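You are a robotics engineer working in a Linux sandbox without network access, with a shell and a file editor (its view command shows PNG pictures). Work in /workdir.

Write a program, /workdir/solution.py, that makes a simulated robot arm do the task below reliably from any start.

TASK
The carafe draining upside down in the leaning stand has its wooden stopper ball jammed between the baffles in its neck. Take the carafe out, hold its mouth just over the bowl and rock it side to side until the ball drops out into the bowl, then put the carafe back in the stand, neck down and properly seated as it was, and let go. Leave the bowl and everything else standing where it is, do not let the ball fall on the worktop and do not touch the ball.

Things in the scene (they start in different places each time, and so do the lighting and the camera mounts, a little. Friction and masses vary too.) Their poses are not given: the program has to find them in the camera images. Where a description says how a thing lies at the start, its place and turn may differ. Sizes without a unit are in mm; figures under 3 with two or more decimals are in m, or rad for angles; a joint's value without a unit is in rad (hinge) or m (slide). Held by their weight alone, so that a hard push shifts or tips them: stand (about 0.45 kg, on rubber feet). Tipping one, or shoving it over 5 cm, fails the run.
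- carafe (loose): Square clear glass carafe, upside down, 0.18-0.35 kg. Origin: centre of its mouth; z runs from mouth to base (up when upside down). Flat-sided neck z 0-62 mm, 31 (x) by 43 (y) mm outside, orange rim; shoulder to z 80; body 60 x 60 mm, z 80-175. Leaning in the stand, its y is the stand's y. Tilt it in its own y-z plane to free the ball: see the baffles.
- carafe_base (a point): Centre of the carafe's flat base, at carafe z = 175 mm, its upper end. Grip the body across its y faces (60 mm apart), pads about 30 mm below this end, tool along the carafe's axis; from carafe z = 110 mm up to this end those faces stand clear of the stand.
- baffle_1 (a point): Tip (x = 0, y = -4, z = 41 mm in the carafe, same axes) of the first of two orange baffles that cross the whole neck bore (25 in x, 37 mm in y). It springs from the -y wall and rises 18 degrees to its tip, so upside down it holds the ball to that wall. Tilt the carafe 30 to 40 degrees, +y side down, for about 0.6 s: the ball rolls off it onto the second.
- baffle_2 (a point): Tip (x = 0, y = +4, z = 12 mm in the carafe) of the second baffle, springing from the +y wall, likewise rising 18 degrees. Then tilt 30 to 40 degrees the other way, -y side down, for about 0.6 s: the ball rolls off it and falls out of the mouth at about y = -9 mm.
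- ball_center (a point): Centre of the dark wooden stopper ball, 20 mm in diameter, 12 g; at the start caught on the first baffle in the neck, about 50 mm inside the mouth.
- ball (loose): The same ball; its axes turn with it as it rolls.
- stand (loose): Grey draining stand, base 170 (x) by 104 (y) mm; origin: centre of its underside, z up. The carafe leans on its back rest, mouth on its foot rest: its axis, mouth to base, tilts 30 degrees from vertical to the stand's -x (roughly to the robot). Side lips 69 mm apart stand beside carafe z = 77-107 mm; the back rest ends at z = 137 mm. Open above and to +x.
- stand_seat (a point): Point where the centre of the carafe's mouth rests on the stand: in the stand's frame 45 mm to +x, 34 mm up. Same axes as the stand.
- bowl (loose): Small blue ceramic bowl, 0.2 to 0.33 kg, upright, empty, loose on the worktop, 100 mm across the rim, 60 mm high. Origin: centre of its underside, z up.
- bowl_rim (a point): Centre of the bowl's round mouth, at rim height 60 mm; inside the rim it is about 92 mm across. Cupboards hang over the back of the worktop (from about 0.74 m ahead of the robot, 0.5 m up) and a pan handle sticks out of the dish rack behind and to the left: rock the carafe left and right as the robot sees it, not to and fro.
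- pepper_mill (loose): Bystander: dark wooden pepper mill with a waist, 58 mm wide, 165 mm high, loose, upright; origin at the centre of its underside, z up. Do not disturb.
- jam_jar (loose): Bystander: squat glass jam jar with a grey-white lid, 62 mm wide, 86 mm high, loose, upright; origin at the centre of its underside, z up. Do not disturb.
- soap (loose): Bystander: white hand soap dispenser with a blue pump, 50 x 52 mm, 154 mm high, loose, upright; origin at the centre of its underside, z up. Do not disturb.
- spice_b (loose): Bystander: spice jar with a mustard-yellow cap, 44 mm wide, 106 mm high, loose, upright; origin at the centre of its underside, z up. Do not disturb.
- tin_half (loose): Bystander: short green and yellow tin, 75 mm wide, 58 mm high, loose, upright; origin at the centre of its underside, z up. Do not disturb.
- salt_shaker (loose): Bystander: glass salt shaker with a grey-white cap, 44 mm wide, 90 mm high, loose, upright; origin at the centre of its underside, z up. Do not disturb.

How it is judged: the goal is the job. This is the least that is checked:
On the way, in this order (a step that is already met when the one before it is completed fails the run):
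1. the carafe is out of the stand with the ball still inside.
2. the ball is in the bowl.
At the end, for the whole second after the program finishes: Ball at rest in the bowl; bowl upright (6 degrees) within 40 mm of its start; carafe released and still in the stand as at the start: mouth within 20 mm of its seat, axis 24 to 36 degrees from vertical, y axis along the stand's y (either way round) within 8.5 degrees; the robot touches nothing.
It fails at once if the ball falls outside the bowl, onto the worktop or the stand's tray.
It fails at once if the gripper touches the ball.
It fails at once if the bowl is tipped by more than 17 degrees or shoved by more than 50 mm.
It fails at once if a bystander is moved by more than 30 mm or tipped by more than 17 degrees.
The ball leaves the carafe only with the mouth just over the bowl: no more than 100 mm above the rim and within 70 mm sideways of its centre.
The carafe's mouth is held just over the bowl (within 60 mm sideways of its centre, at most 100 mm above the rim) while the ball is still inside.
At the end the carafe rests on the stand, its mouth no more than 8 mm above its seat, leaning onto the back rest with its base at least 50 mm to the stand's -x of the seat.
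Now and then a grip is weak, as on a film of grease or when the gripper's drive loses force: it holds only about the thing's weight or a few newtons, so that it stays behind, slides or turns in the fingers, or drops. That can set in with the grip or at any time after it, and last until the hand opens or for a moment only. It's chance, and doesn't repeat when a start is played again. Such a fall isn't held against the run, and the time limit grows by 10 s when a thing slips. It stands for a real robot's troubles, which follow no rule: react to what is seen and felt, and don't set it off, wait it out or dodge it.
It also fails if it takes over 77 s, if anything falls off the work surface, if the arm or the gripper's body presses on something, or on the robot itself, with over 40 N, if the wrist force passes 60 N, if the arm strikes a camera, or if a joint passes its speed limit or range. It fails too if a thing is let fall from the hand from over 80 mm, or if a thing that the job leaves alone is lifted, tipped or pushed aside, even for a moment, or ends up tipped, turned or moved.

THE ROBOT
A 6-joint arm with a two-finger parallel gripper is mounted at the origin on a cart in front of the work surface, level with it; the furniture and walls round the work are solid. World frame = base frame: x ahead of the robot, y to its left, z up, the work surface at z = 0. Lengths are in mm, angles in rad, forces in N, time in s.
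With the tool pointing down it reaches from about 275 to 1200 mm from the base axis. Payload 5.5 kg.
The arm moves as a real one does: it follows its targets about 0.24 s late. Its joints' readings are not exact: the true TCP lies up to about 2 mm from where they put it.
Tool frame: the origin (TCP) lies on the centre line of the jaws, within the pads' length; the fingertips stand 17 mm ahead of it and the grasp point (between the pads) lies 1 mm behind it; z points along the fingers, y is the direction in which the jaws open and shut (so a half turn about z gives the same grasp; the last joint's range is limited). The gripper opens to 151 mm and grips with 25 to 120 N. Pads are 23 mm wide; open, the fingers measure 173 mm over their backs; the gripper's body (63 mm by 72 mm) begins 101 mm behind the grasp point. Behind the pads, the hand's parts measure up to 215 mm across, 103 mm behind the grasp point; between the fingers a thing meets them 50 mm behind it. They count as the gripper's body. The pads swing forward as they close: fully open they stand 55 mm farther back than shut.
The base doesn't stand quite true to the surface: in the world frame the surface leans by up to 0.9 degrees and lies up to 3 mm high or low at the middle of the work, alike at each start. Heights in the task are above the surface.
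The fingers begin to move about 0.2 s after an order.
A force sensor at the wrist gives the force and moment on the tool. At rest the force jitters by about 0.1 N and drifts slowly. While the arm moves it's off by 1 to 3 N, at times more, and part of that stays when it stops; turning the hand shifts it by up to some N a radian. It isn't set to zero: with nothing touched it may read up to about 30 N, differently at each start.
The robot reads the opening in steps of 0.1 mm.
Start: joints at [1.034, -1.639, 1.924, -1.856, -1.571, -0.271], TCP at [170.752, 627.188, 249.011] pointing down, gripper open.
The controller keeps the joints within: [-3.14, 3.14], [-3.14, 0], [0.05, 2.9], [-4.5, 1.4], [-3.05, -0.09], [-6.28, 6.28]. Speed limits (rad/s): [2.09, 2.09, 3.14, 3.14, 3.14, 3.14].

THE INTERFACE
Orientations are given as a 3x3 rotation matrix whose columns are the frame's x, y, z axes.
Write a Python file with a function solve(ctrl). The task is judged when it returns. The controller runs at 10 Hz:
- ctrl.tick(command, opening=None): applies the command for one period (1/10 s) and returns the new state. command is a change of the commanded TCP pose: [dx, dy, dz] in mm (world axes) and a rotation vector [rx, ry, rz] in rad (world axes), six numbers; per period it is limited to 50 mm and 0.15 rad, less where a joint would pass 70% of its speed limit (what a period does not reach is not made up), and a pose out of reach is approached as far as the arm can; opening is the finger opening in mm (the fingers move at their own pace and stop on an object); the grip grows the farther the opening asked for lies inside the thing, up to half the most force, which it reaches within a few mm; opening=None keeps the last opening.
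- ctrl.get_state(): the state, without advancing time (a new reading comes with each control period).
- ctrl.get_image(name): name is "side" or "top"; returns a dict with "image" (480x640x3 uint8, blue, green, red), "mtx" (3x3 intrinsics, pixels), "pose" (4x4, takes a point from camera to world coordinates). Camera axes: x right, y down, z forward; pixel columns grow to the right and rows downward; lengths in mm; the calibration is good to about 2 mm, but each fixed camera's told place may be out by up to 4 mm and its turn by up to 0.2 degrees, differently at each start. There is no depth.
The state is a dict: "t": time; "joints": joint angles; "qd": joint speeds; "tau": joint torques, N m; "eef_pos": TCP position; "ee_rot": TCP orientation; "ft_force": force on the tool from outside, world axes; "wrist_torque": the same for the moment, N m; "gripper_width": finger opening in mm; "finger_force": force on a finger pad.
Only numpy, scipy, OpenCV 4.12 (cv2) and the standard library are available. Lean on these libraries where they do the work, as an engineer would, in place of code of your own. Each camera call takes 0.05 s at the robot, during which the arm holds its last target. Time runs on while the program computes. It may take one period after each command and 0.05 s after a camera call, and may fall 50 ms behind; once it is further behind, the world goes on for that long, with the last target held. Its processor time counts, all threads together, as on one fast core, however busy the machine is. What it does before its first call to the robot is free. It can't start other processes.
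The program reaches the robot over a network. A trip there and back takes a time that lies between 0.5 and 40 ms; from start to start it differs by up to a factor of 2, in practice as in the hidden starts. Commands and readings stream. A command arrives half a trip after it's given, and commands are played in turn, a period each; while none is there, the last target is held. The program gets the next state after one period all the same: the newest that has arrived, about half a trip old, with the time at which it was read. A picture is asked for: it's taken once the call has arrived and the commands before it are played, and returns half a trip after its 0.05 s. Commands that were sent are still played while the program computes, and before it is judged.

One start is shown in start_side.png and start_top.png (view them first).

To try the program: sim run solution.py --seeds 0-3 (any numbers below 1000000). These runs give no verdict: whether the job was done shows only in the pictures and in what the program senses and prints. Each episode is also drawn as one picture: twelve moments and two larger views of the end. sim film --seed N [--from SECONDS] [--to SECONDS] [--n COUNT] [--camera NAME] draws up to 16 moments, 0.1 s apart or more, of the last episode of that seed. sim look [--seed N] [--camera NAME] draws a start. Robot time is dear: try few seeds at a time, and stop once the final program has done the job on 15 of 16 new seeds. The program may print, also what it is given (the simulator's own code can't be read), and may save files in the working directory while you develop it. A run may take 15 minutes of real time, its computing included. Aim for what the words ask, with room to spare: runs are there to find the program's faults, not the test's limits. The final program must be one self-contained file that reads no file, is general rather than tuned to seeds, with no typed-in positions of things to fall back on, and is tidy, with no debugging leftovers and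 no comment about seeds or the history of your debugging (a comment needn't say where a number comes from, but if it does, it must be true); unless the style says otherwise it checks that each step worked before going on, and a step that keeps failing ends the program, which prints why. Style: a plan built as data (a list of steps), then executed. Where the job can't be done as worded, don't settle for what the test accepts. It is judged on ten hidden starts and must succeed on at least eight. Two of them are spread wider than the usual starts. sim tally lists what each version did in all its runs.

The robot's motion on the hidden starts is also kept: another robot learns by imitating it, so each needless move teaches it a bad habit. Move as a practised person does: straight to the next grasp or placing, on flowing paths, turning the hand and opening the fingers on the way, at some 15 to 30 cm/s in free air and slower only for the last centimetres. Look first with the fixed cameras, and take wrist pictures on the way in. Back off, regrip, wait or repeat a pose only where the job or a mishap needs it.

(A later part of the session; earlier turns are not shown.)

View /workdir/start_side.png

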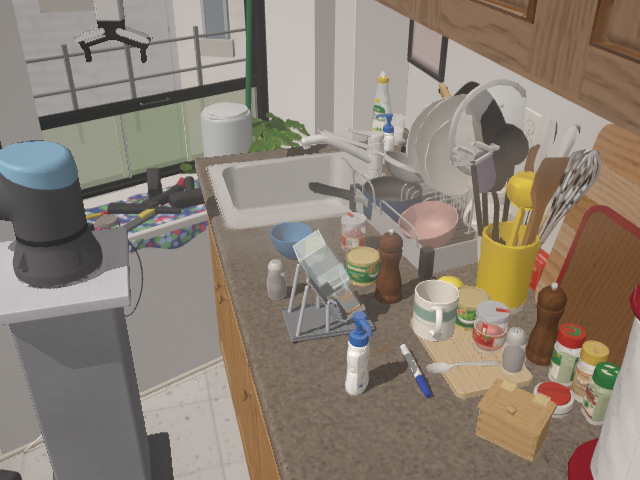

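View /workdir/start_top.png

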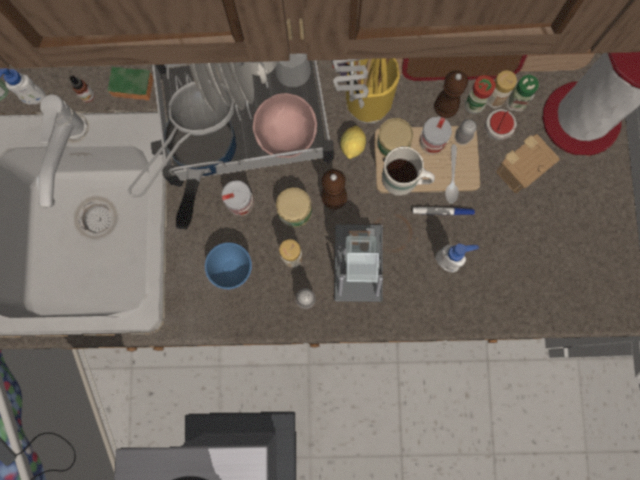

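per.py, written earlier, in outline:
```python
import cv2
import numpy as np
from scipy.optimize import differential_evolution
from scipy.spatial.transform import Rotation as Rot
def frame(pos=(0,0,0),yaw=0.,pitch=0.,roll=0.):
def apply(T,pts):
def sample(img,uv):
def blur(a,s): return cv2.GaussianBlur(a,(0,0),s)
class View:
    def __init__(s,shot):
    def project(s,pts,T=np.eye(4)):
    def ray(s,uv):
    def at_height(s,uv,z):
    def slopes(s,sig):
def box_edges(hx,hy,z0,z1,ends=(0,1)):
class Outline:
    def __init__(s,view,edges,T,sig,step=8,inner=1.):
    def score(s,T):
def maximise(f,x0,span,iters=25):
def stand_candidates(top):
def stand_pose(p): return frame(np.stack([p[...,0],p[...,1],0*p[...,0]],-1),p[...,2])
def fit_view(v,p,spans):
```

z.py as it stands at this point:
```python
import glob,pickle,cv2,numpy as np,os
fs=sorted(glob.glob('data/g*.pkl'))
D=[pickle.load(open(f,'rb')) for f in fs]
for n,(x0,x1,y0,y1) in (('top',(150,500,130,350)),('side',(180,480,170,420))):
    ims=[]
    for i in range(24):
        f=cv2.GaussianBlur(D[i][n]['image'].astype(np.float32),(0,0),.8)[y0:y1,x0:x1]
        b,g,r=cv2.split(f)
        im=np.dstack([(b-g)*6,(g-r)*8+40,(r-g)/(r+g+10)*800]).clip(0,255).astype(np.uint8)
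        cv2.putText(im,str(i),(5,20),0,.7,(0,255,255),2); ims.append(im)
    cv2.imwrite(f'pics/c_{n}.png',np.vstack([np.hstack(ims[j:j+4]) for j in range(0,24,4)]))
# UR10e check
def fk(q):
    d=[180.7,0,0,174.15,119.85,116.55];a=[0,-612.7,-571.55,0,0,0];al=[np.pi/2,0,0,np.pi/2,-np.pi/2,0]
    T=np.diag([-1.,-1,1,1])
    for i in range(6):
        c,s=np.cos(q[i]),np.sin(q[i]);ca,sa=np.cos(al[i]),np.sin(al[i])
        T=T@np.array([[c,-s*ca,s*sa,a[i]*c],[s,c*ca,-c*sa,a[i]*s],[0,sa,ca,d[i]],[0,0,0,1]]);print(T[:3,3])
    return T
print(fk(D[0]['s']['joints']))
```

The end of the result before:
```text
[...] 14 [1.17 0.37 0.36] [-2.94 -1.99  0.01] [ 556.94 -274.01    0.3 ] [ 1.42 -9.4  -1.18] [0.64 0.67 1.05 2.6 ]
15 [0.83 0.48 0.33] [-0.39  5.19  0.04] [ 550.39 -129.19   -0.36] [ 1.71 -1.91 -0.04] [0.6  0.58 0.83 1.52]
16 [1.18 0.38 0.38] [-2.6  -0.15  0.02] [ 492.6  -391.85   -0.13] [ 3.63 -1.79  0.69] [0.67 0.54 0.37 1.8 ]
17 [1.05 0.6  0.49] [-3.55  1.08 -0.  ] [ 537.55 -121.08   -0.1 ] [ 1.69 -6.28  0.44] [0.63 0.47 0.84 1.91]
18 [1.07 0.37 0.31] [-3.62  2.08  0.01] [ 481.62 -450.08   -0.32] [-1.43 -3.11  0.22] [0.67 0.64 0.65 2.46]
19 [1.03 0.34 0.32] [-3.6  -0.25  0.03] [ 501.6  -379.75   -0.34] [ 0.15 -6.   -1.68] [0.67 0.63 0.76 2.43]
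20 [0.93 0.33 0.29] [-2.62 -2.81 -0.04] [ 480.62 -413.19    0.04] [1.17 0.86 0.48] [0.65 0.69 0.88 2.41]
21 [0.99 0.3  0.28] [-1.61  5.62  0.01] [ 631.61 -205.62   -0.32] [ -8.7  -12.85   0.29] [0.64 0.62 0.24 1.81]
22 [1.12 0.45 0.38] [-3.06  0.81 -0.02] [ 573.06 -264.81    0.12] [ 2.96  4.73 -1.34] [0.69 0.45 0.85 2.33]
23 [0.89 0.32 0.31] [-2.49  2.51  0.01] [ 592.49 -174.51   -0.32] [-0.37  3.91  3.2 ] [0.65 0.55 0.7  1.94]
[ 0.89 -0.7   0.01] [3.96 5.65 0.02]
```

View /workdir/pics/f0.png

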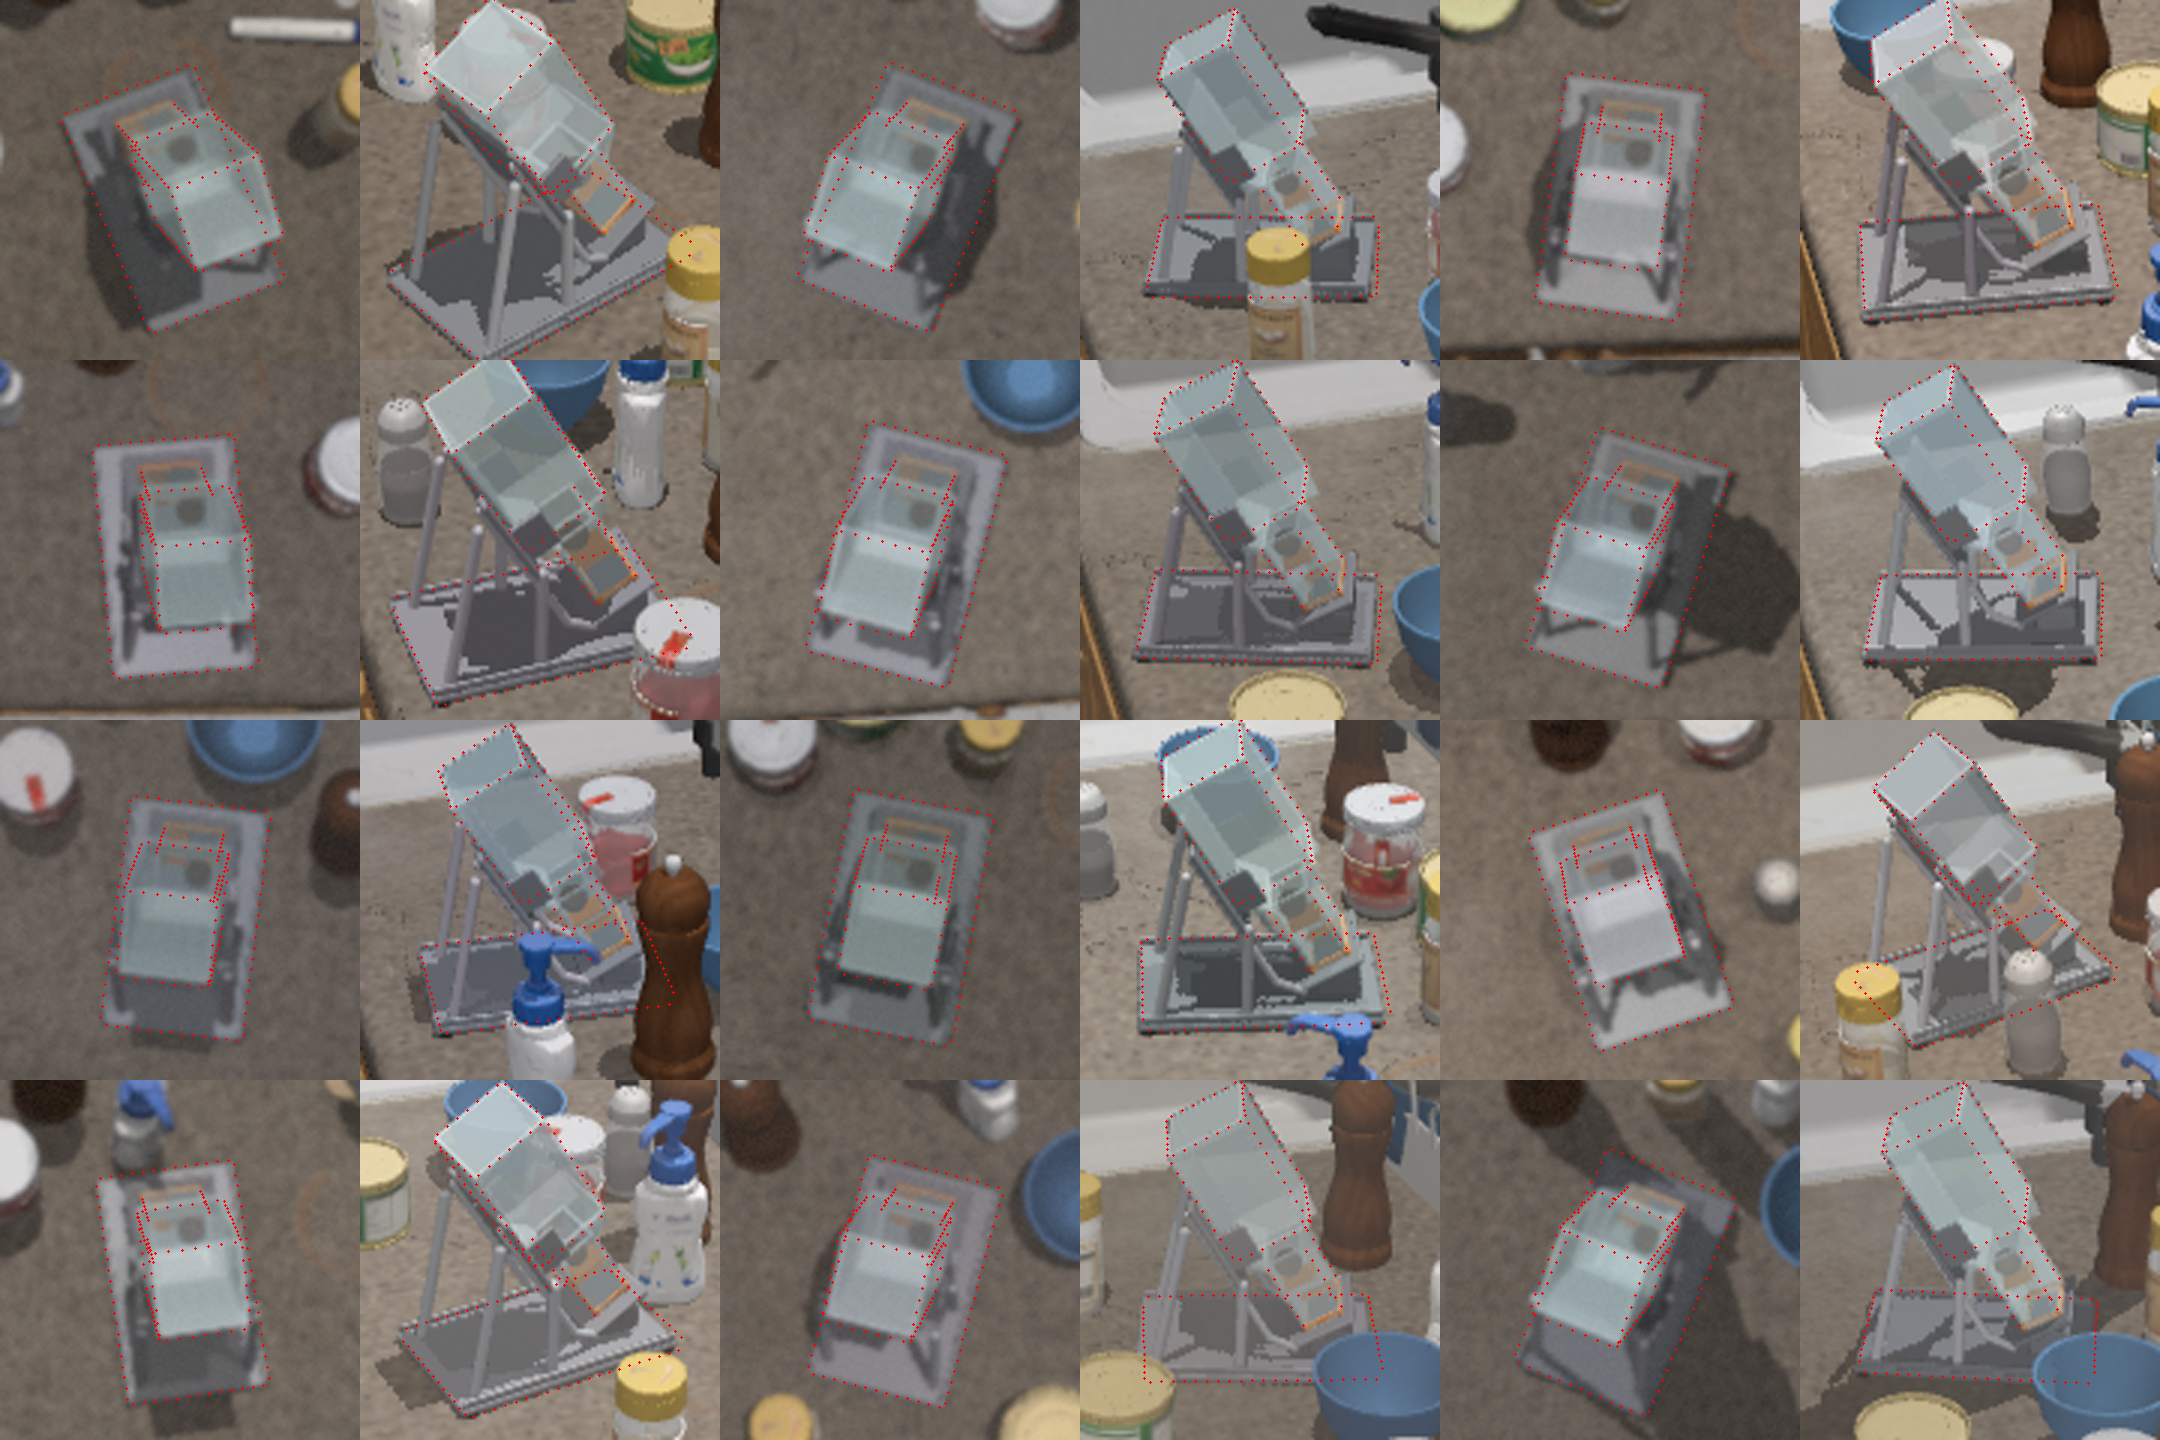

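```bash
cd /workdir; cat > kin.py <<'E'
import numpy as np
d=[180.7,0,0,174.15,119.85,116.55+265.5];a=[0,-612.7,-571.55,0,0,0];al=[np.pi/2,0,0,np.pi/2,-np.pi/2,0]
from scipy.spatial.transform import Rotation as Rot
def chain(q):
    T=np.diag([-1.,-1,1,1]);L=[T]
    for i in range(6):
        c,s=np.cos(q[i]),np.sin(q[i]);ca,sa=np.cos(al[i]),np.sin(al[i])
        T=T@np.array([[c,-s*ca,s*sa,a[i]*c],[s,c*ca,-c*sa,a[i]*s],[0,sa,ca,d[i]],[0,0,0,1]]);L.append(T)
    return L
FIX=np.array([[0,1,0,0],[-1,0,0,0],[0,0,1,0],[0,0,0,1.]])
def ik(T,q):
    q=q.copy()
    for _ in range(60):
        L=chain(q);E=L[-1]@FIX
        e=np.r_[T[:3,3]-E[:3,3],Rot.from_matrix(T[:3,:3]@E[:3,:3].T).as_rotvec()]
        J=np.array([np.r_[np.cross(l[:3,2],E[:3,3]-l[:3,3]),l[:3,2]] for l in L[:6]]).T
        dq=np.linalg.solve(J,e);q+=dq*min(1,.2/max(abs(dq).max(),1e-9))
        if abs(dq).max()<1e-6:return q
    return q*np.nan
Q0=np.array([1.034,-1.6387,1.9242,-1.8563,-1.5708,-0.271])
E
cat > t2.py <<'E'
from per import *;from kin import *
np.set_printoptions(precision=2,suppress=True,linewidth=200)
print(chain(Q0)[-1]@FIX)
G=frame((0,0,142),roll=np.pi)
q1=ik(frame((550,-200,200),roll=np.pi),np.array([-.6,-1.6,1.9,-1.85,-1.57,0.]));print(q1)
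for x,y,yaw in[(469,-207,-.33),(469,-302,-.17),(513,-141,-.38),(537,-121,-.1),(536,-171,.23),(460,-120,-.4),(460,-120,0),(460,-120,.4),(460,-450,.4),(440,-80,-.5)]:
  for back in(0,60):
    T=frame((x,y,0),yaw)@SEATED@frame((0,0,back))@G
    q=ik(T,q1);L=chain(q);print(x,y,yaw,back,q,L[5][:3,3],L[3][:3,3])
for x,y in[(460,0),(460,-200),(460,-400),(440,40),(620,-300)]:
    Q=np.array([ik(frame((x,y,90),roll=r)@G,q1) for r in np.linspace(-.65,.65,14)])
    print(x,y,abs(np.diff(Q,axis=0)).max(0)/.1,Q.min(0),Q.max(0))
E
python3 t2.py
```

```text
[[  0.26   0.96   0.   170.83]
 [  0.96  -0.26   0.   627.61]
 [  0.     0.    -1.   248.97]
 [  0.     0.     0.     1.  ]]
[-0.65 -1.73  2.09 -1.94 -1.57 -0.65]
469 -207 -0.33 0 [-1.1  -2.3   2.65 -2.31 -1.21 -0.7 ] [ 263.69 -136.67  487.84] [  58.32 -115.95  442.13]
469 -207 -0.33 60 [-1.2  -2.46  2.58 -2.04 -1.18 -0.8 ] [ 235.3  -126.95  539.8 ] [ 32.44 -84.47 498.17]
469 -302 -0.17 0 [-1.3  -2.09  2.55 -2.27 -1.1  -1.07] [ 255.1  -265.28  487.84] [  56.04 -200.19  459.05]
469 -302 -0.17 60 [-1.39 -2.22  2.49 -2.04 -1.08 -1.17] [ 225.54 -260.21  539.8 ] [  32.83 -176.51  516.29]
513 -141 -0.38 0 [-0.77 -2.19  2.64 -2.51 -1.38 -0.34] [311.46 -60.5  487.84] [ 114.16 -111.34  431.44]
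513 -141 -0.38 60 [-0.82 -2.36  2.59 -2.28 -1.36 -0.39] [283.6  -49.37 539.8 ] [ 83.69 -90.08 484.36]
537 -121 -0.1 0 [-0.84 -2.15  2.61 -2.43 -1.23 -0.67] [321.06 -99.33 487.84] [ 117.58 -132.45  441.01]
537 -121 -0.1 60 [-0.92 -2.31  2.55 -2.19 -1.2  -0.75] [291.21 -96.34 539.8 ] [  85.01 -112.41  496.01]
536 -171 0.23 0 [-1.06 -2.04  2.51 -2.2  -1.07 -1.25] [ 324.69 -220.48  487.84] [ 114.87 -203.19  468.67]
536 -171 0.23 60 [-1.14 -2.15  2.45 -1.98 -1.06 -1.34] [ 295.48 -227.32  539.8 ] [  87.58 -191.47  526.21]
460 -120 -0.4 0 [-0.86 -2.42  2.69 -2.32 -1.35 -0.41] [260.11 -35.49 487.84] [ 58.64 -68.24 432.79]
460 -120 -0.4 60 [-0.94 -2.59  2.62 -2.05 -1.31 -0.48] [232.47 -23.8  539.8 ] [ 28.43 -39.16 486.69]
460 -120 0 0 [-1.16 -2.44  2.64 -2.   -1.1  -1.1 ] [ 242.97 -120.    487.84] [ 36.57 -83.2  460.72]
460 -120 0 60 [-1.31 -2.58  2.55 -1.7  -1.07 -1.27] [ 212.97 -120.    539.8 ] [ 13.88 -51.2  521.9 ]
460 -120 0.4 0 [-1.22 -2.25  2.55 -1.84 -1.05 -1.63] [ 260.11 -204.51  487.84] [  55.42 -151.74  491.28]
460 -120 0.4 60 [-1.33 -2.33  2.46 -1.61 -1.05 -1.75] [ 232.47 -216.2   539.8 ] [  34.87 -141.86  550.71]
460 -450 0.4 0 [-1.42 -1.64  2.17 -1.96 -1.06 -1.85] [ 260.11 -534.51  487.84] [  69.67 -444.23  504.43]
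460 -450 0.4 60 [-1.47 -1.69  2.1  -1.82 -1.07 -1.91] [ 232.47 -546.2   539.8 ] [  46.93 -446.84  559.66]
440 -80 -0.5 0 [-0.67 -2.47  2.71 -2.32 -1.49 -0.15] [249.54  24.05 487.84] [ 59.61 -47.41 428.58]
440 -80 -0.5 60 [-0.71 -2.62  2.63 -2.09 -1.47 -0.18] [223.22  38.43 539.8 ] [ 30.79 -26.28 480.84]
460 0 [1.17 0.68 0.18 0.62 1.02 1.15] [-0.92 -1.99  2.12 -1.88 -2.19 -1.03] [ 0.29 -1.73  2.22 -1.41 -1.2   0.35]
460 -200 [1.05 0.75 0.42 0.72 1.1  1.03] [-1.1  -1.96  1.89 -2.16 -2.21 -1.18] [-0.13 -1.5   2.36 -1.37 -1.29 -0.16]
460 -400 [0.81 0.77 0.68 1.07 1.06 0.54] [-1.21 -1.86  1.58 -2.53 -2.11 -1.28] [-0.56 -1.25  2.4  -1.28 -1.35 -0.67]
440 40 [1.23 0.7  0.19 0.62 1.01 1.23] [-0.9  -2.04  2.17 -1.84 -2.17 -1.01] [ 0.37 -1.72  2.24 -1.4  -1.19  0.45]
620 -300 [0.73 0.66 0.55 0.89 1.07 0.6 ] [-0.98 -1.63  1.54 -2.33 -2.2  -1.08] [-0.26 -1.21  2.15 -1.33 -1.23 -0.32]
```

```bash
cd /workdir; mkdir -p logs; cat > proto_tail.py <<'E'
import pickle,time
from scipy.spatial.transform import Slerp
def solve(ctrl):
    log=[];shots=[]
    s=ctrl.get_state()
    def snap(tag):
        shots.append((tag,ctrl.get_state(),ctrl.get_image('top'),ctrl.get_image('side')))
    snap('start')
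    top,side=View(shots[0][2]),View(shots[0][3])
    c=stand_candidates(top)
    p,_=fit_view(top,np.array(c[0][:3]),[(2,(16,16,.2)),(.7,(4,4,.05))])
    q,_=fit_view(side,p,[(2,(14,22,.05)),(.7,(4,5,.05))])
    p=p+(q-p)*[.5,.25,.3]
    b,g,r=cv2.split(blur(top.bgr,1))
    m=((b-r)/(b+g+r+30)>.12).astype(np.uint8)
    dt=cv2.distanceTransform(m,cv2.DIST_L2,5);v,u=np.unravel_index(dt[150:350].argmax(),(200,640))
    bowl=top.at_height((u,v+150),60);print(p,bowl,ctrl.get_state()['t'])
    cmd=np.eye(4);cmd[:3,:3]=s['ee_rot'];cmd[:3,3]=s['eef_pos']
    def tick(d,o=None):
        st=ctrl.tick(d,o);log.append((cmd.copy(),st));return st
    def go(W,o=None):
        P=np.array([cmd[:3,3]]+[w[:3,3] for w,_ in W]);R=Rot.from_matrix([cmd[:3,:3]]+[w[:3,:3] for w,_ in W])
        t=np.r_[0,np.cumsum([d for _,d in W])]
        ts=np.arange(-.5,t[-1]+.55,.1).clip(0,t[-1])
        X=np.c_[np.array([np.interp(ts,t,P[:,k]) for k in range(3)]).T,(R[0].inv()*Slerp(t,R)(ts)).as_rotvec()]
        X=np.array([np.convolve(X[:,k],np.ones(5)/5,'valid') for k in range(6)]).T
        for x in X[2:]:
            Rn=(R[0]*Rot.from_rotvec(x[3:])).as_matrix()
            d=np.r_[x[:3]-cmd[:3,3],Rot.from_matrix(Rn@cmd[:3,:3].T).as_rotvec()]
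            cmd[:3,:3]=Rn;cmd[:3,3]=x[:3];tick(d,o)
    def wait(n,o=None):
        for _ in range(n):tick(np.zeros(6),o)
    G=frame((0,0,142),roll=np.pi);C=stand_pose(p)@SEATED
    up=lambda h:frame((0,0,h))
    go([(frame((480,300,300),.6,roll=np.pi),1.7),(up(70)@C@G,2.2)],88)
    wait(3);snap('pre')
    go([(C@G,.9)]);wait(3);snap('at')
    wait(12,45);snap('grip')
    go([(up(40)@C@G,.6)]);wait(3);snap('l40')
    B=lambda h,r=0:frame((*bowl[:2],h),roll=r)@G
    go([(up(160)@C@G,.8),(B(195),1.5)]);wait(3);snap('over')
    go([(B(135,-.6),1.2)]);wait(8);snap('t1')
    go([(B(135,.6),1.8)]);wait(2);snap('t2a');wait(6);snap('t2')
    go([(B(195),1.2)]);wait(2);snap('over2')
    go([(up(160)@C@G,1.5),(up(40)@C@G,.8)]);wait(3);snap('p40')
    go([(C@G,.9)]);wait(3);snap('placed');wait(10,88)
    go([(up(90)@C@G,.7)]);wait(3);snap('end')
    pickle.dump((log,shots,p,bowl),open(f'/workdir/logs/p{p[0]:.0f}_{-p[1]:.0f}.pkl','wb'))
E
cat per.py proto_tail.py > proto.py; time sim run proto.py --seeds 0-1; ls logs pics
```

```text
seed 0: stopped at 3.63 s: the arm or the gripper's body pressed on something with over 40 N (arm upper on window_wall_c1) (3.63 s, 0.26 s of it while the program computed)
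  peaks (forces smoothed over 0.04 s; joint_speed as a share of its limit): {'wrist_N': 6.28, 'joint_speed': 0.24}
  printed:
    [ 5.10759822e+02 -1.41375654e+02 -3.75219858e-01] [ 616.7083574  -342.58993283   60.        ] 0.3667
seed 1: stopped at 3.34 s: the arm or the gripper's body pressed on something with over 40 N (arm upper on window_wall_c1) (3.34 s, 0.35 s of it while the program computed)
  peaks (forces smoothed over 0.04 s; joint_speed as a share of its limit): {'wrist_N': 4.6, 'joint_speed': 0.45}
  printed:
    [ 5.22889768e+02 -4.36435307e+02  3.65261899e-01] [444.56596748 -54.94202938  60.        ] 0.4667
seed 0 drawn, picture: /workdir/pics/film_26_0.png
seed 1 drawn, picture: /workdir/pics/film_26_1.png
2 run
logs:

pics:
c_side.png
c_top.png
f0.png
f1.png
film_26_0.png
film_26_1.png
m_side0.png
m_side1.png
m_top0.png
m_top1.png
z.png

real	0m31.538s
user	0m0.054s
sys	0m0.030s
```

View /workdir/pics/film_26_0.png

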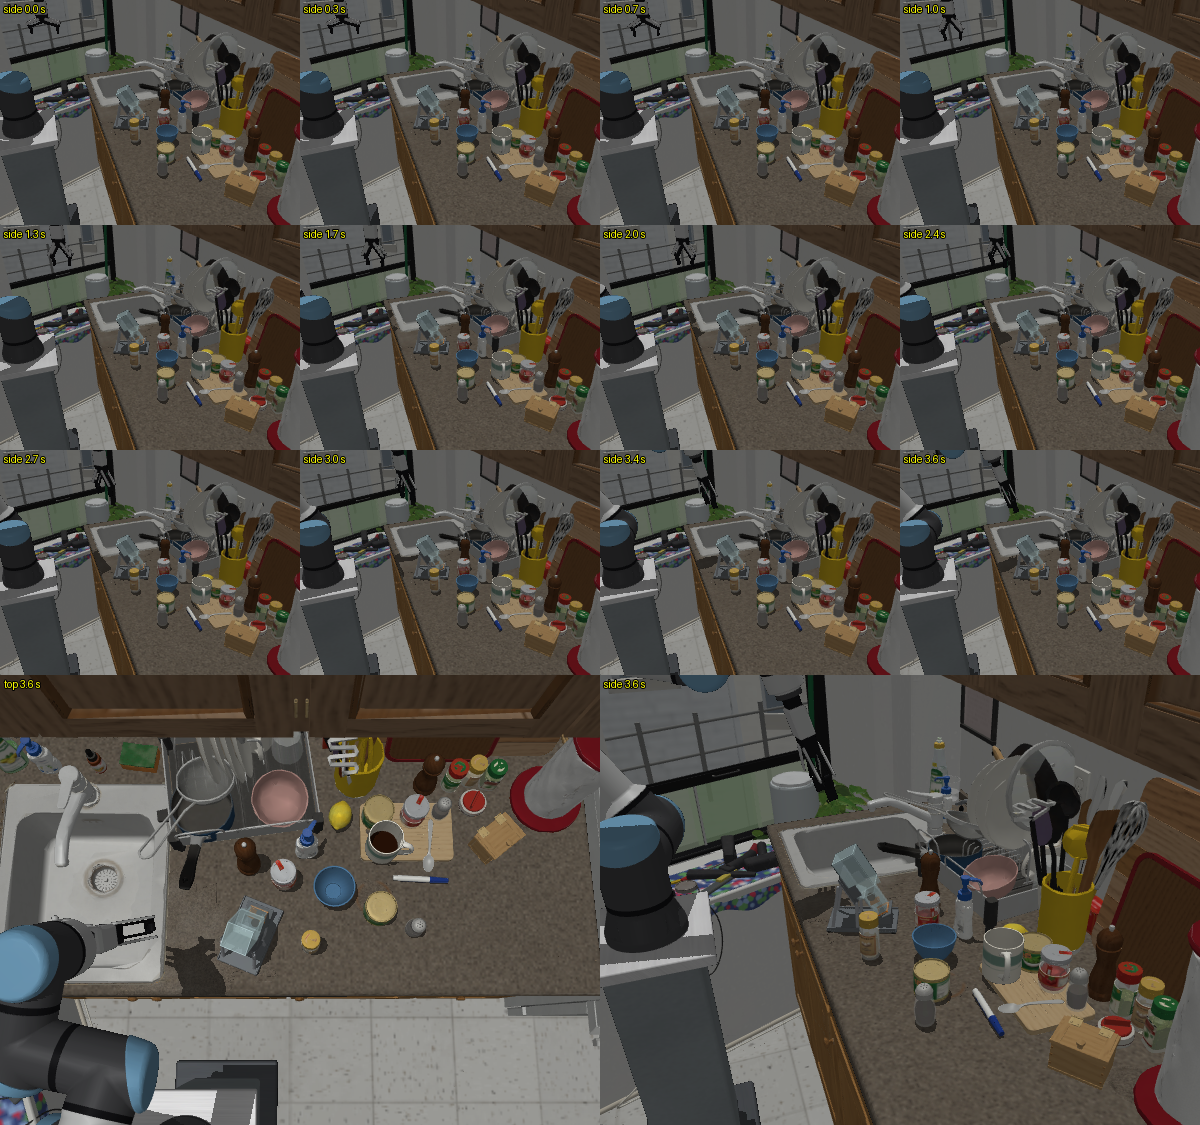

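```bash
cd /workdir; cat > t3.py <<'E'
from per import *;from kin import *
from scipy.spatial.transform import Slerp
np.set_printoptions(precision=2,suppress=True,linewidth=200)
G=frame((0,0,142),roll=np.pi)
for p,t0,t1 in(((510.8,-141.4,-.375),.37,3.63),((522.9,-436.4,.365),.47,3.34)):
    A=frame((480,300,300),.6,roll=np.pi);B=frame((0,0,70))@stand_pose(np.array(p))@SEATED@G
    q=ik(A,Q0)
    for f in np.linspace(0,1,11):
        T=np.eye(4);T[:3,3]=A[:3,3]*(1-f)+B[:3,3]*f;T[:3,:3]=Slerp([0,1],Rot.from_matrix([A[:3,:3],B[:3,:3]]))(f).as_matrix()
        q=ik(T,q);L=chain(q)
        print(round(t0+1.7+2.2*f+.3,2),t1,T[:3,3],q,L[2][:3,3],L[2][:3,3]+176*L[2][:3,2])
E
python3 t3.py; sim look --help; sim look --seed 0 --camera front; sim film --seed 1 --from 2.8 --n 6 --camera top
```

View /workdir/pics/film_26_1.png

```text
2.37 3.63 [480. 300. 300.] [ 0.25 -1.81  1.97 -1.74 -1.57 -0.35] [-140.68  -35.3   775.98] [-183.52  135.4   775.98]
2.59 3.63 [480.66 256.81 292.7 ] [ 0.17 -1.88  2.05 -1.79 -1.58 -0.34] [-183.87  -31.5   764.31] [-213.59  141.98  764.31]
2.81 3.63 [481.32 213.62 285.4 ] [ 0.09 -1.95  2.12 -1.85 -1.58 -0.32] [-224.76  -19.47  750.35] [-239.95  155.87  750.35]
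3.03 3.63 [481.98 170.44 278.09] [-0.   -2.01  2.19 -1.91 -1.58 -0.32] [-261.84    1.13  734.63] [-261.08  177.13  734.63]
3.25 3.63 [482.64 127.25 270.79] [-0.1  -2.07  2.25 -1.96 -1.57 -0.32] [-293.32   30.28  717.77] [-275.24  205.35  717.77]
3.47 3.63 [483.3   84.06 263.49] [-0.21 -2.13  2.31 -2.02 -1.55 -0.33] [-317.2    67.26  700.57] [-280.69  239.43  700.57]
3.69 3.63 [483.96  40.87 256.19] [-0.32 -2.18  2.36 -2.07 -1.52 -0.34] [-331.55  110.46  683.96] [-275.92  277.44  683.96]
3.91 3.63 [484.62  -2.31 248.88] [-0.44 -2.22  2.41 -2.13 -1.49 -0.35] [-334.91  157.2   669.09] [-260.13  316.52  669.09]
4.13 3.63 [485.29 -45.5  241.58] [-0.56 -2.25  2.45 -2.18 -1.46 -0.36] [-326.75  203.79  657.25] [-233.62  353.12  657.25]
4.35 3.63 [485.95 -88.69 234.28] [-0.67 -2.27  2.5  -2.25 -1.41 -0.36] [-307.87  245.93  649.88] [-198.02  383.44  649.88]
4.57 3.63 [ 486.61 -131.88  226.98] [-0.78 -2.27  2.53 -2.32 -1.37 -0.36] [-280.4   279.4   648.37] [-156.17  404.08  648.37]
2.47 3.34 [480. 300. 300.] [ 0.25 -1.81  1.97 -1.74 -1.57 -0.35] [-140.68  -35.3   775.98] [-183.52  135.4   775.98]
2.69 3.34 [481.86 225.43 292.7 ] [ 0.09 -1.91  2.07 -1.78 -1.55 -0.49] [-201.81  -18.05  758.93] [-217.48  157.25  758.93]
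2.91 3.34 [483.72 150.86 285.4 ] [-0.09 -1.99  2.14 -1.81 -1.52 -0.64] [-249.94   23.32  739.62] [-233.58  198.56  739.62]
3.13 3.34 [485.58  76.3  278.09] [-0.3  -2.06  2.2  -1.83 -1.46 -0.82] [-274.28   83.71  722.15] [-222.9   252.04  722.15]
3.35 3.34 [487.45   1.73 270.79] [-0.51 -2.09  2.24 -1.84 -1.4  -1.01] [-267.53  148.95  711.4 ] [-181.92  302.72  711.4 ]
3.57 3.34 [489.31 -72.84 263.49] [-0.71 -2.09  2.26 -1.85 -1.33 -1.18] [-232.35  199.95  711.21] [-117.54  333.35  711.21]
3.79 3.34 [ 491.17 -147.41  256.19] [-0.89 -2.06  2.26 -1.86 -1.27 -1.34] [-181.02  222.64  722.05] [-44.46 333.67 722.05]
4.01 3.34 [ 493.03 -221.98  248.88] [-1.03 -1.99  2.24 -1.87 -1.21 -1.46] [-127.48  213.97  740.49] [ 23.73 304.05 740.49]
4.23 3.34 [ 494.89 -296.54  241.58] [-1.15 -1.9   2.2  -1.89 -1.15 -1.56] [-80.65 179.18 761.04] [ 79.85 251.42 761.04]
4.45 3.34 [ 496.75 -371.11  234.28] [-1.24 -1.79  2.15 -1.91 -1.1  -1.63] [-43.87 126.33 778.63] [122.38 184.07 778.63]
4.67 3.34 [ 498.61 -445.68  226.98] [-1.31 -1.68  2.08 -1.92 -1.05 -1.69] [-17.08  62.81 789.93] [152.76 108.98 789.93]
usage: sim look [-h] [--seed SEED] [--camera CAMERA]

options:
  -h, --help       show this help message and exit
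  --seed SEED
  --camera CAMERA
picture: /workdir/pics/part_0_1.png
refused: cameras: side, top
```

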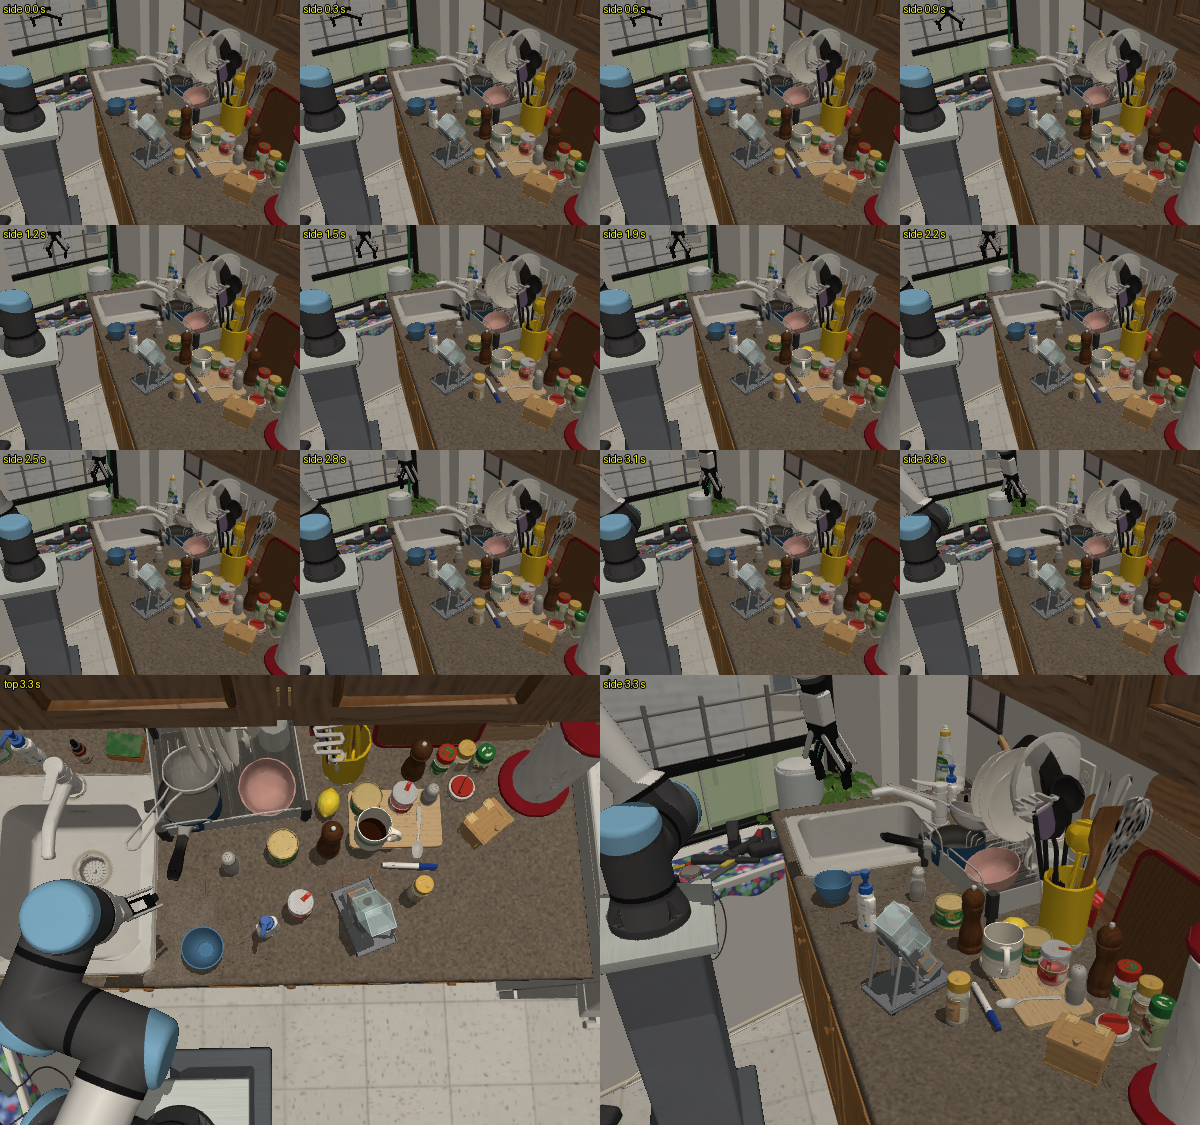

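```bash
cd /workdir; cat > z.py <<'E'
import glob,pickle,cv2,numpy as np,os
fs=sorted(glob.glob('data/g*.pkl'))
D=[pickle.load(open(f,'rb')) for f in fs]
yaw=[np.arctan2(d['side']['pose'][1,2],d['side']['pose'][0,2]) for d in D]
i=int(np.argmax(yaw));print(i,np.round(yaw,2),[d['side']['pose'][:3,3].round() for d in D][:8])
cv2.imwrite('pics/z.png',np.hstack([cv2.resize(D[i]['side']['image'][:,:360],None,fx=2.5,fy=2.5,interpolation=cv2.INTER_CUBIC),cv2.resize(D[i]['top']['image'][:,:300],None,fx=2.5,fy=2.5,interpolation=cv2.INTER_CUBIC)]))
E
python3 z.py
```

View /workdir/pics/z.png

```text
16 [1.26 1.25 1.29 1.25 1.24 1.26 1.26 1.26 1.25 1.27 1.27 1.26 1.27 1.27
 1.27 1.27 1.29 1.28 1.26 1.26 1.26 1.28 1.28 1.28] [array([  216., -1359.,   808.]), array([  198., -1364.,   785.]), array([  228., -1369.,   793.]), array([  198., -1369.,   799.]), array([  205., -1357.,   808.]), array([  220., -1365.,   803.]), array([  202., -1371.,   807.]), array([  201., -1384.,   778.])]
```

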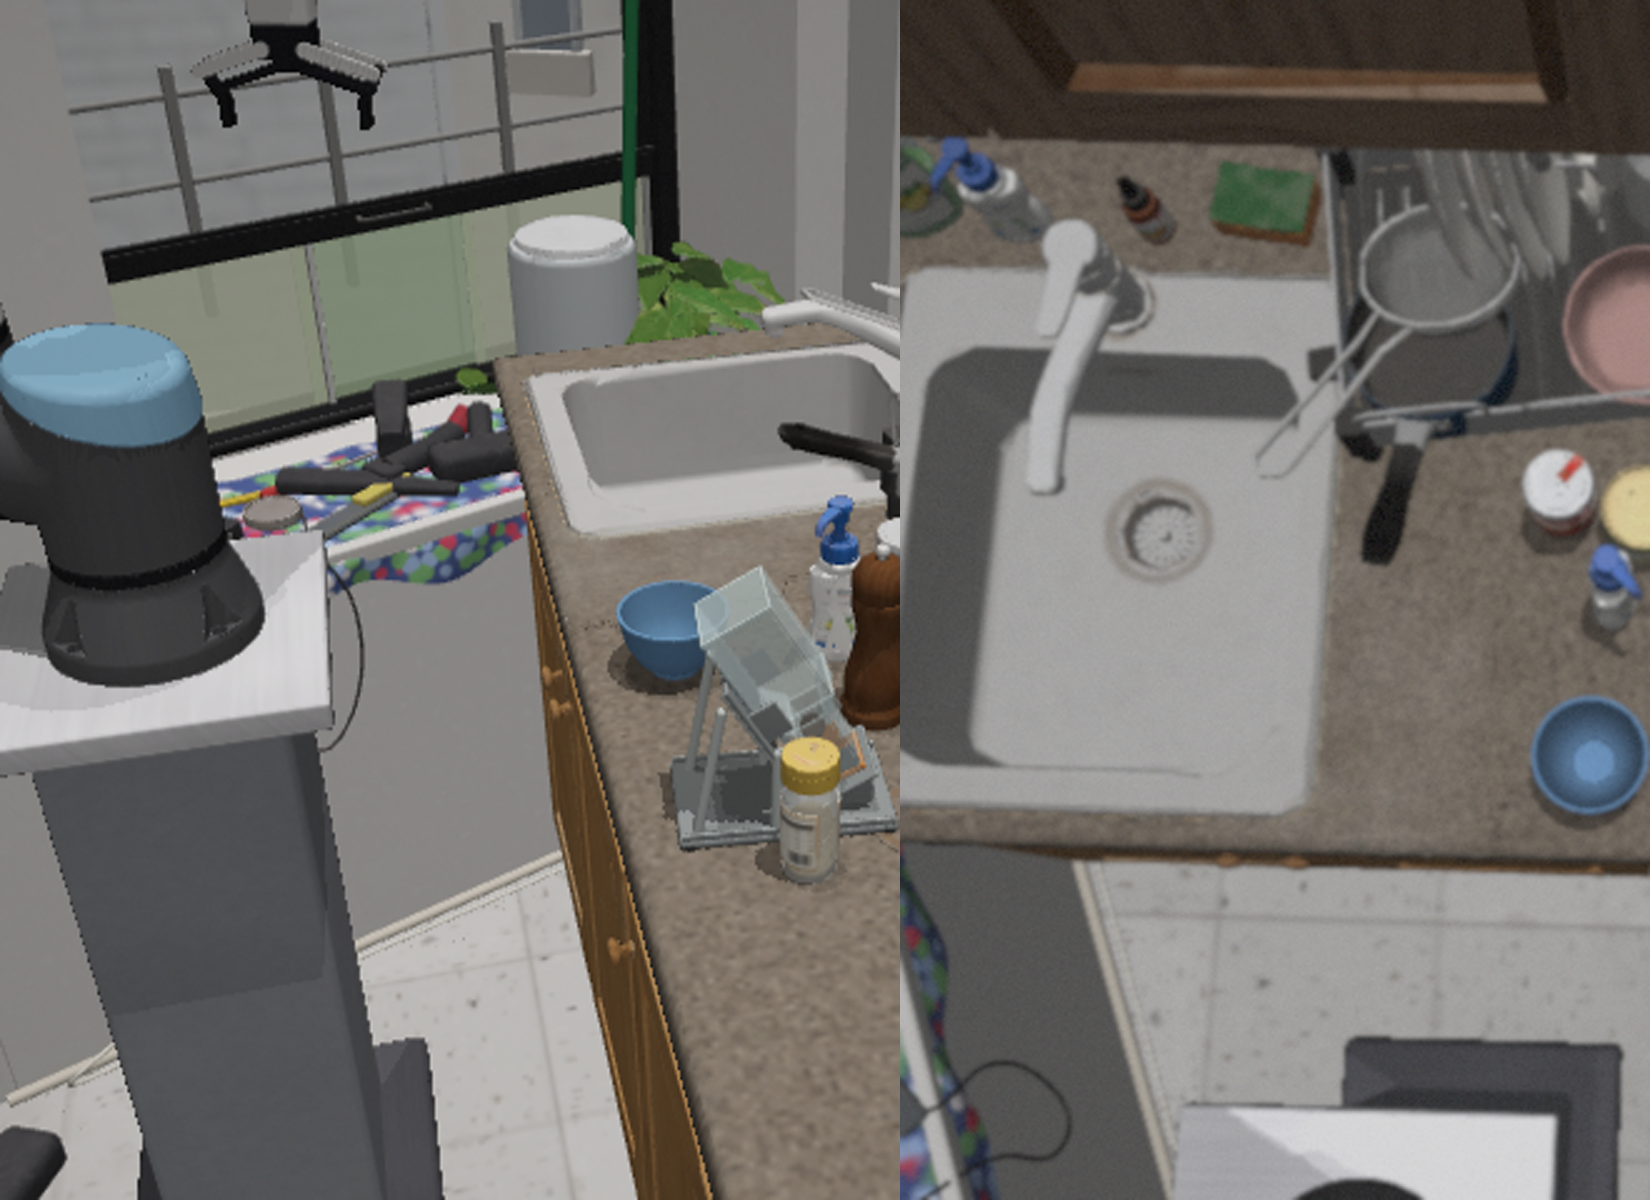

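```bash
cd /workdir; cat > t4.py <<'E'
from per import *
import glob,pickle
np.set_printoptions(precision=1,suppress=True,linewidth=200)
d=pickle.load(open(sorted(glob.glob('data/g*.pkl'))[16],'rb'))
top,side=View(d['top']),View(d['side'])
for z in(-800,-850,-900,-950):
    print(z,[side.at_height(np.array(u)/2.5,z)[:2] for u in((10,1097),(360,942),(560,852))],[top.at_height(np.array(u)/2.5,z)[:2] for u in((178,870),(265,1180))])
for z in(-850,-900):
  a,b=[side.at_height(np.array(u)/2.5,z) for u in((10,1097),(560,852))]
  n=np.cross(b-a,[0,0,1]);n/=np.linalg.norm(n);print(n*100,n@a)
  for u in((45,0),(115,320),(330,555),(520,495),(800,100)):
    r=side.ray(np.array(u)/2.5);print(u,side.eye+r*(n@(a-side.eye))/(n@r))
# pan handle tip, faucet tip
def tri(u,v):
    return cv2.convertPointsFromHomogeneous(cv2.triangulatePoints(side.P,top.P,np.array(u)/2.5,np.array(v)/2.5).T)[0,0]
print('handle',tri((785,433.),(480,555.)),'faucet',tri((770,315.),(145,485.)))
E
python3 t4.py
```

```text
-800 [array([-334.2,  244.5]), array([ 99.1, 420.2]), array([397.9, 544.4])] [array([378.8, 563. ]), array([-16.5, 407.3])]
-850 [array([-351.9,  295. ]), array([ 94.9, 476.1]), array([403.1, 604.3])] [array([381.2, 581.9]), array([-22.9, 422.8])]
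-900 [array([-369.6,  345.5]), array([ 90.8, 532.1]), array([408.3, 664.1])] [array([383.6, 600.8]), array([-29.3, 438.2])]
-950 [array([-387.2,  395.9]), array([ 86.6, 588. ]), array([413.5, 723.9])] [array([386. , 619.7]), array([-35.7, 453.6])]
[ 37.9 -92.5   0. ] -406.3705952867264
(45, 0) [-42.8 421.6 470.4]
(115, 320) [-42.7 421.6 138.9]
(330, 555) [ 137.   495.2 -219.8]
(520, 495) [ 388.2  598.2 -217.4]
(800, 100) [822.2 775.9 243.1]
[ 37.9 -92.5   0. ] -459.7736386838226
(45, 0) [-51.1 475.9 460.4]
(115, 320) [-51.1 475.9 118.8]
(330, 555) [ 134.1  551.8 -250.7]
(520, 495) [ 392.9  657.8 -248.3]
(800, 100) [840.1 840.9 226.2]
handle [595.9 -10.6 133.2] faucet [648.5 267.1 142.2]
```

```bash
cd /workdir; cat > t5.py <<'E'
from per import *;from kin import *
np.set_printoptions(precision=0,suppress=True,linewidth=200)
n=np.array([-.379,.925,0])
q1=ik(frame((550,-200,200),roll=np.pi),np.array([-.6,-1.6,1.9,-1.85,-1.57,0.]))
def dist(T):
    L=chain(ik(T,q1));return n@(L[2][:3,3]+176*L[2][:3,2])
for x,y,yaw in[(520,-435,.36),(469,-207,-.33),(469,-302,-.17),(513,-141,-.38),(537,-121,-.1),(536,-171,.23),(548,-311,.22),(472,-414,.07),(460,-120,-.4),(460,-120,.4),(440,-80,-.5),(630,-205,-.32)]:
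    print(x,y,yaw,*[np.array([dist(frame((0,0,h))@frame((x,y,0),yaw)@SEATED@frame((0,0,142),pitch=np.radians(30-t))@frame(roll=np.pi)) for t in(30,20,10,0,-10)]) for h in(0,80,160)])
for x,y in[(445,-55),(445,-200),(445,-400),(620,-300)]:
  for z in(90,195):
    print(x,y,z,np.array([dist(frame((x,y,z),roll=r)@frame((0,0,142),roll=np.pi)) for r in np.linspace(-.6,.6,7)]))
E
python3 t5.py
```

```text
520 -435 0.36 [ 9. 24. 29. 22.  7.] [51. 62. 63. 54. 37.] [77. 85. 84. 73. 56.]
469 -207 -0.33 [419. 365. 306. 244. 182.] [447. 394. 334. 272. 209.] [454. 404. 346. 284. 223.]
469 -302 -0.17 [282. 258. 221. 174. 123.] [321. 295. 254. 206. 152.] [338. 311. 271. 222. 168.]
513 -141 -0.38 [396. 346. 292. 236. 178.] [433. 377. 320. 262. 203.] [446. 391. 333. 274. 216.]
537 -121 -0.1 [375. 325. 273. 220. 167.] [413. 358. 302. 246. 191.] [428. 373. 316. 259. 204.]
536 -171 0.23 [296. 272. 238. 197. 154.] [336. 308. 269. 225. 180.] [354. 324. 284. 240. 194.]
548 -311 0.22 [147. 145. 130. 104.  72.] [193. 185. 164. 135. 101.] [220. 207. 184. 153. 117.]
472 -414 0.07 [100. 105.  95.  73.  42.] [145. 144. 130. 105.  73.] [170. 167. 151. 124.  91.]
460 -120 -0.4 [493. 424. 359. 295. 231.] [510. 446. 382. 318. 255.] [511. 451. 389. 327. 266.]
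460 -120 0.4 [378. 367. 333. 287. 239.] [399. 389. 356. 311. 263.] [403. 395. 364. 321. 274.]
440 -80 -0.5 [504. 446. 386. 325. 263.] [517. 462. 404. 345. 284.] [517. 464. 409. 352. 294.]
630 -205 -0.32 [216. 193. 158. 114.  66.] [269. 234. 190. 142.  90.] [300. 258. 209. 158. 104.]
445 -55 90 [210. 256. 301. 318. 290. 224. 132.]
445 -55 195 [220. 267. 312. 328. 303. 243. 161.]
445 -200 90 [263. 300. 305. 269. 199. 107.   5.]
445 -200 195 [286. 319. 321. 284. 217. 130.  35.]
445 -400 90 [ 248.  240.  193.  118.   27.  -71. -171.]
445 -400 195 [ 294.  273.  219.  141.   49.  -49. -147.]
620 -300 90 [ 145.  144.  122.   77.   12.  -67. -154.]
620 -300 195 [ 176.  172.  146.   99.   32.  -46. -131.]
```

```bash
cd /workdir; sed 's/st=ctrl.tick(d,o);/st=ctrl.tick(d,o);st["t"]>3.0 and print("Q",st["t"],*st["joints"].round(4),*st["tau"].round(0));/' proto.py > proto2.py; sim run proto2.py --seeds 1 > o.txt; head -2 o.txt; python3 - <<'E'
from kin import *
n=np.array([-.379,.925,0])
for l in open('o.txt'):
    w=l.split()
    if w and w[0]=='Q':
        v=np.array(w[1:],float);L=chain(v[1:7]);h=L[2][:3,3]+176*L[2][:3,2];print(v[0],h.round(),(n@h).round(),v[7:10])
E
```

```text
seed 1: stopped at 3.13 s: the arm or the gripper's body pressed on something with over 40 N (arm upper on window_wall_c1) (3.13 s, 0.14 s of it while the program computed)
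  peaks (forces smoothed over 0.04 s; joint_speed as a share of its limit): {'wrist_N': 4.59, 'joint_speed': 0.45}
3.0583 [-219.  252.  724.] 316.0 [ -1.   2. -50.]
```

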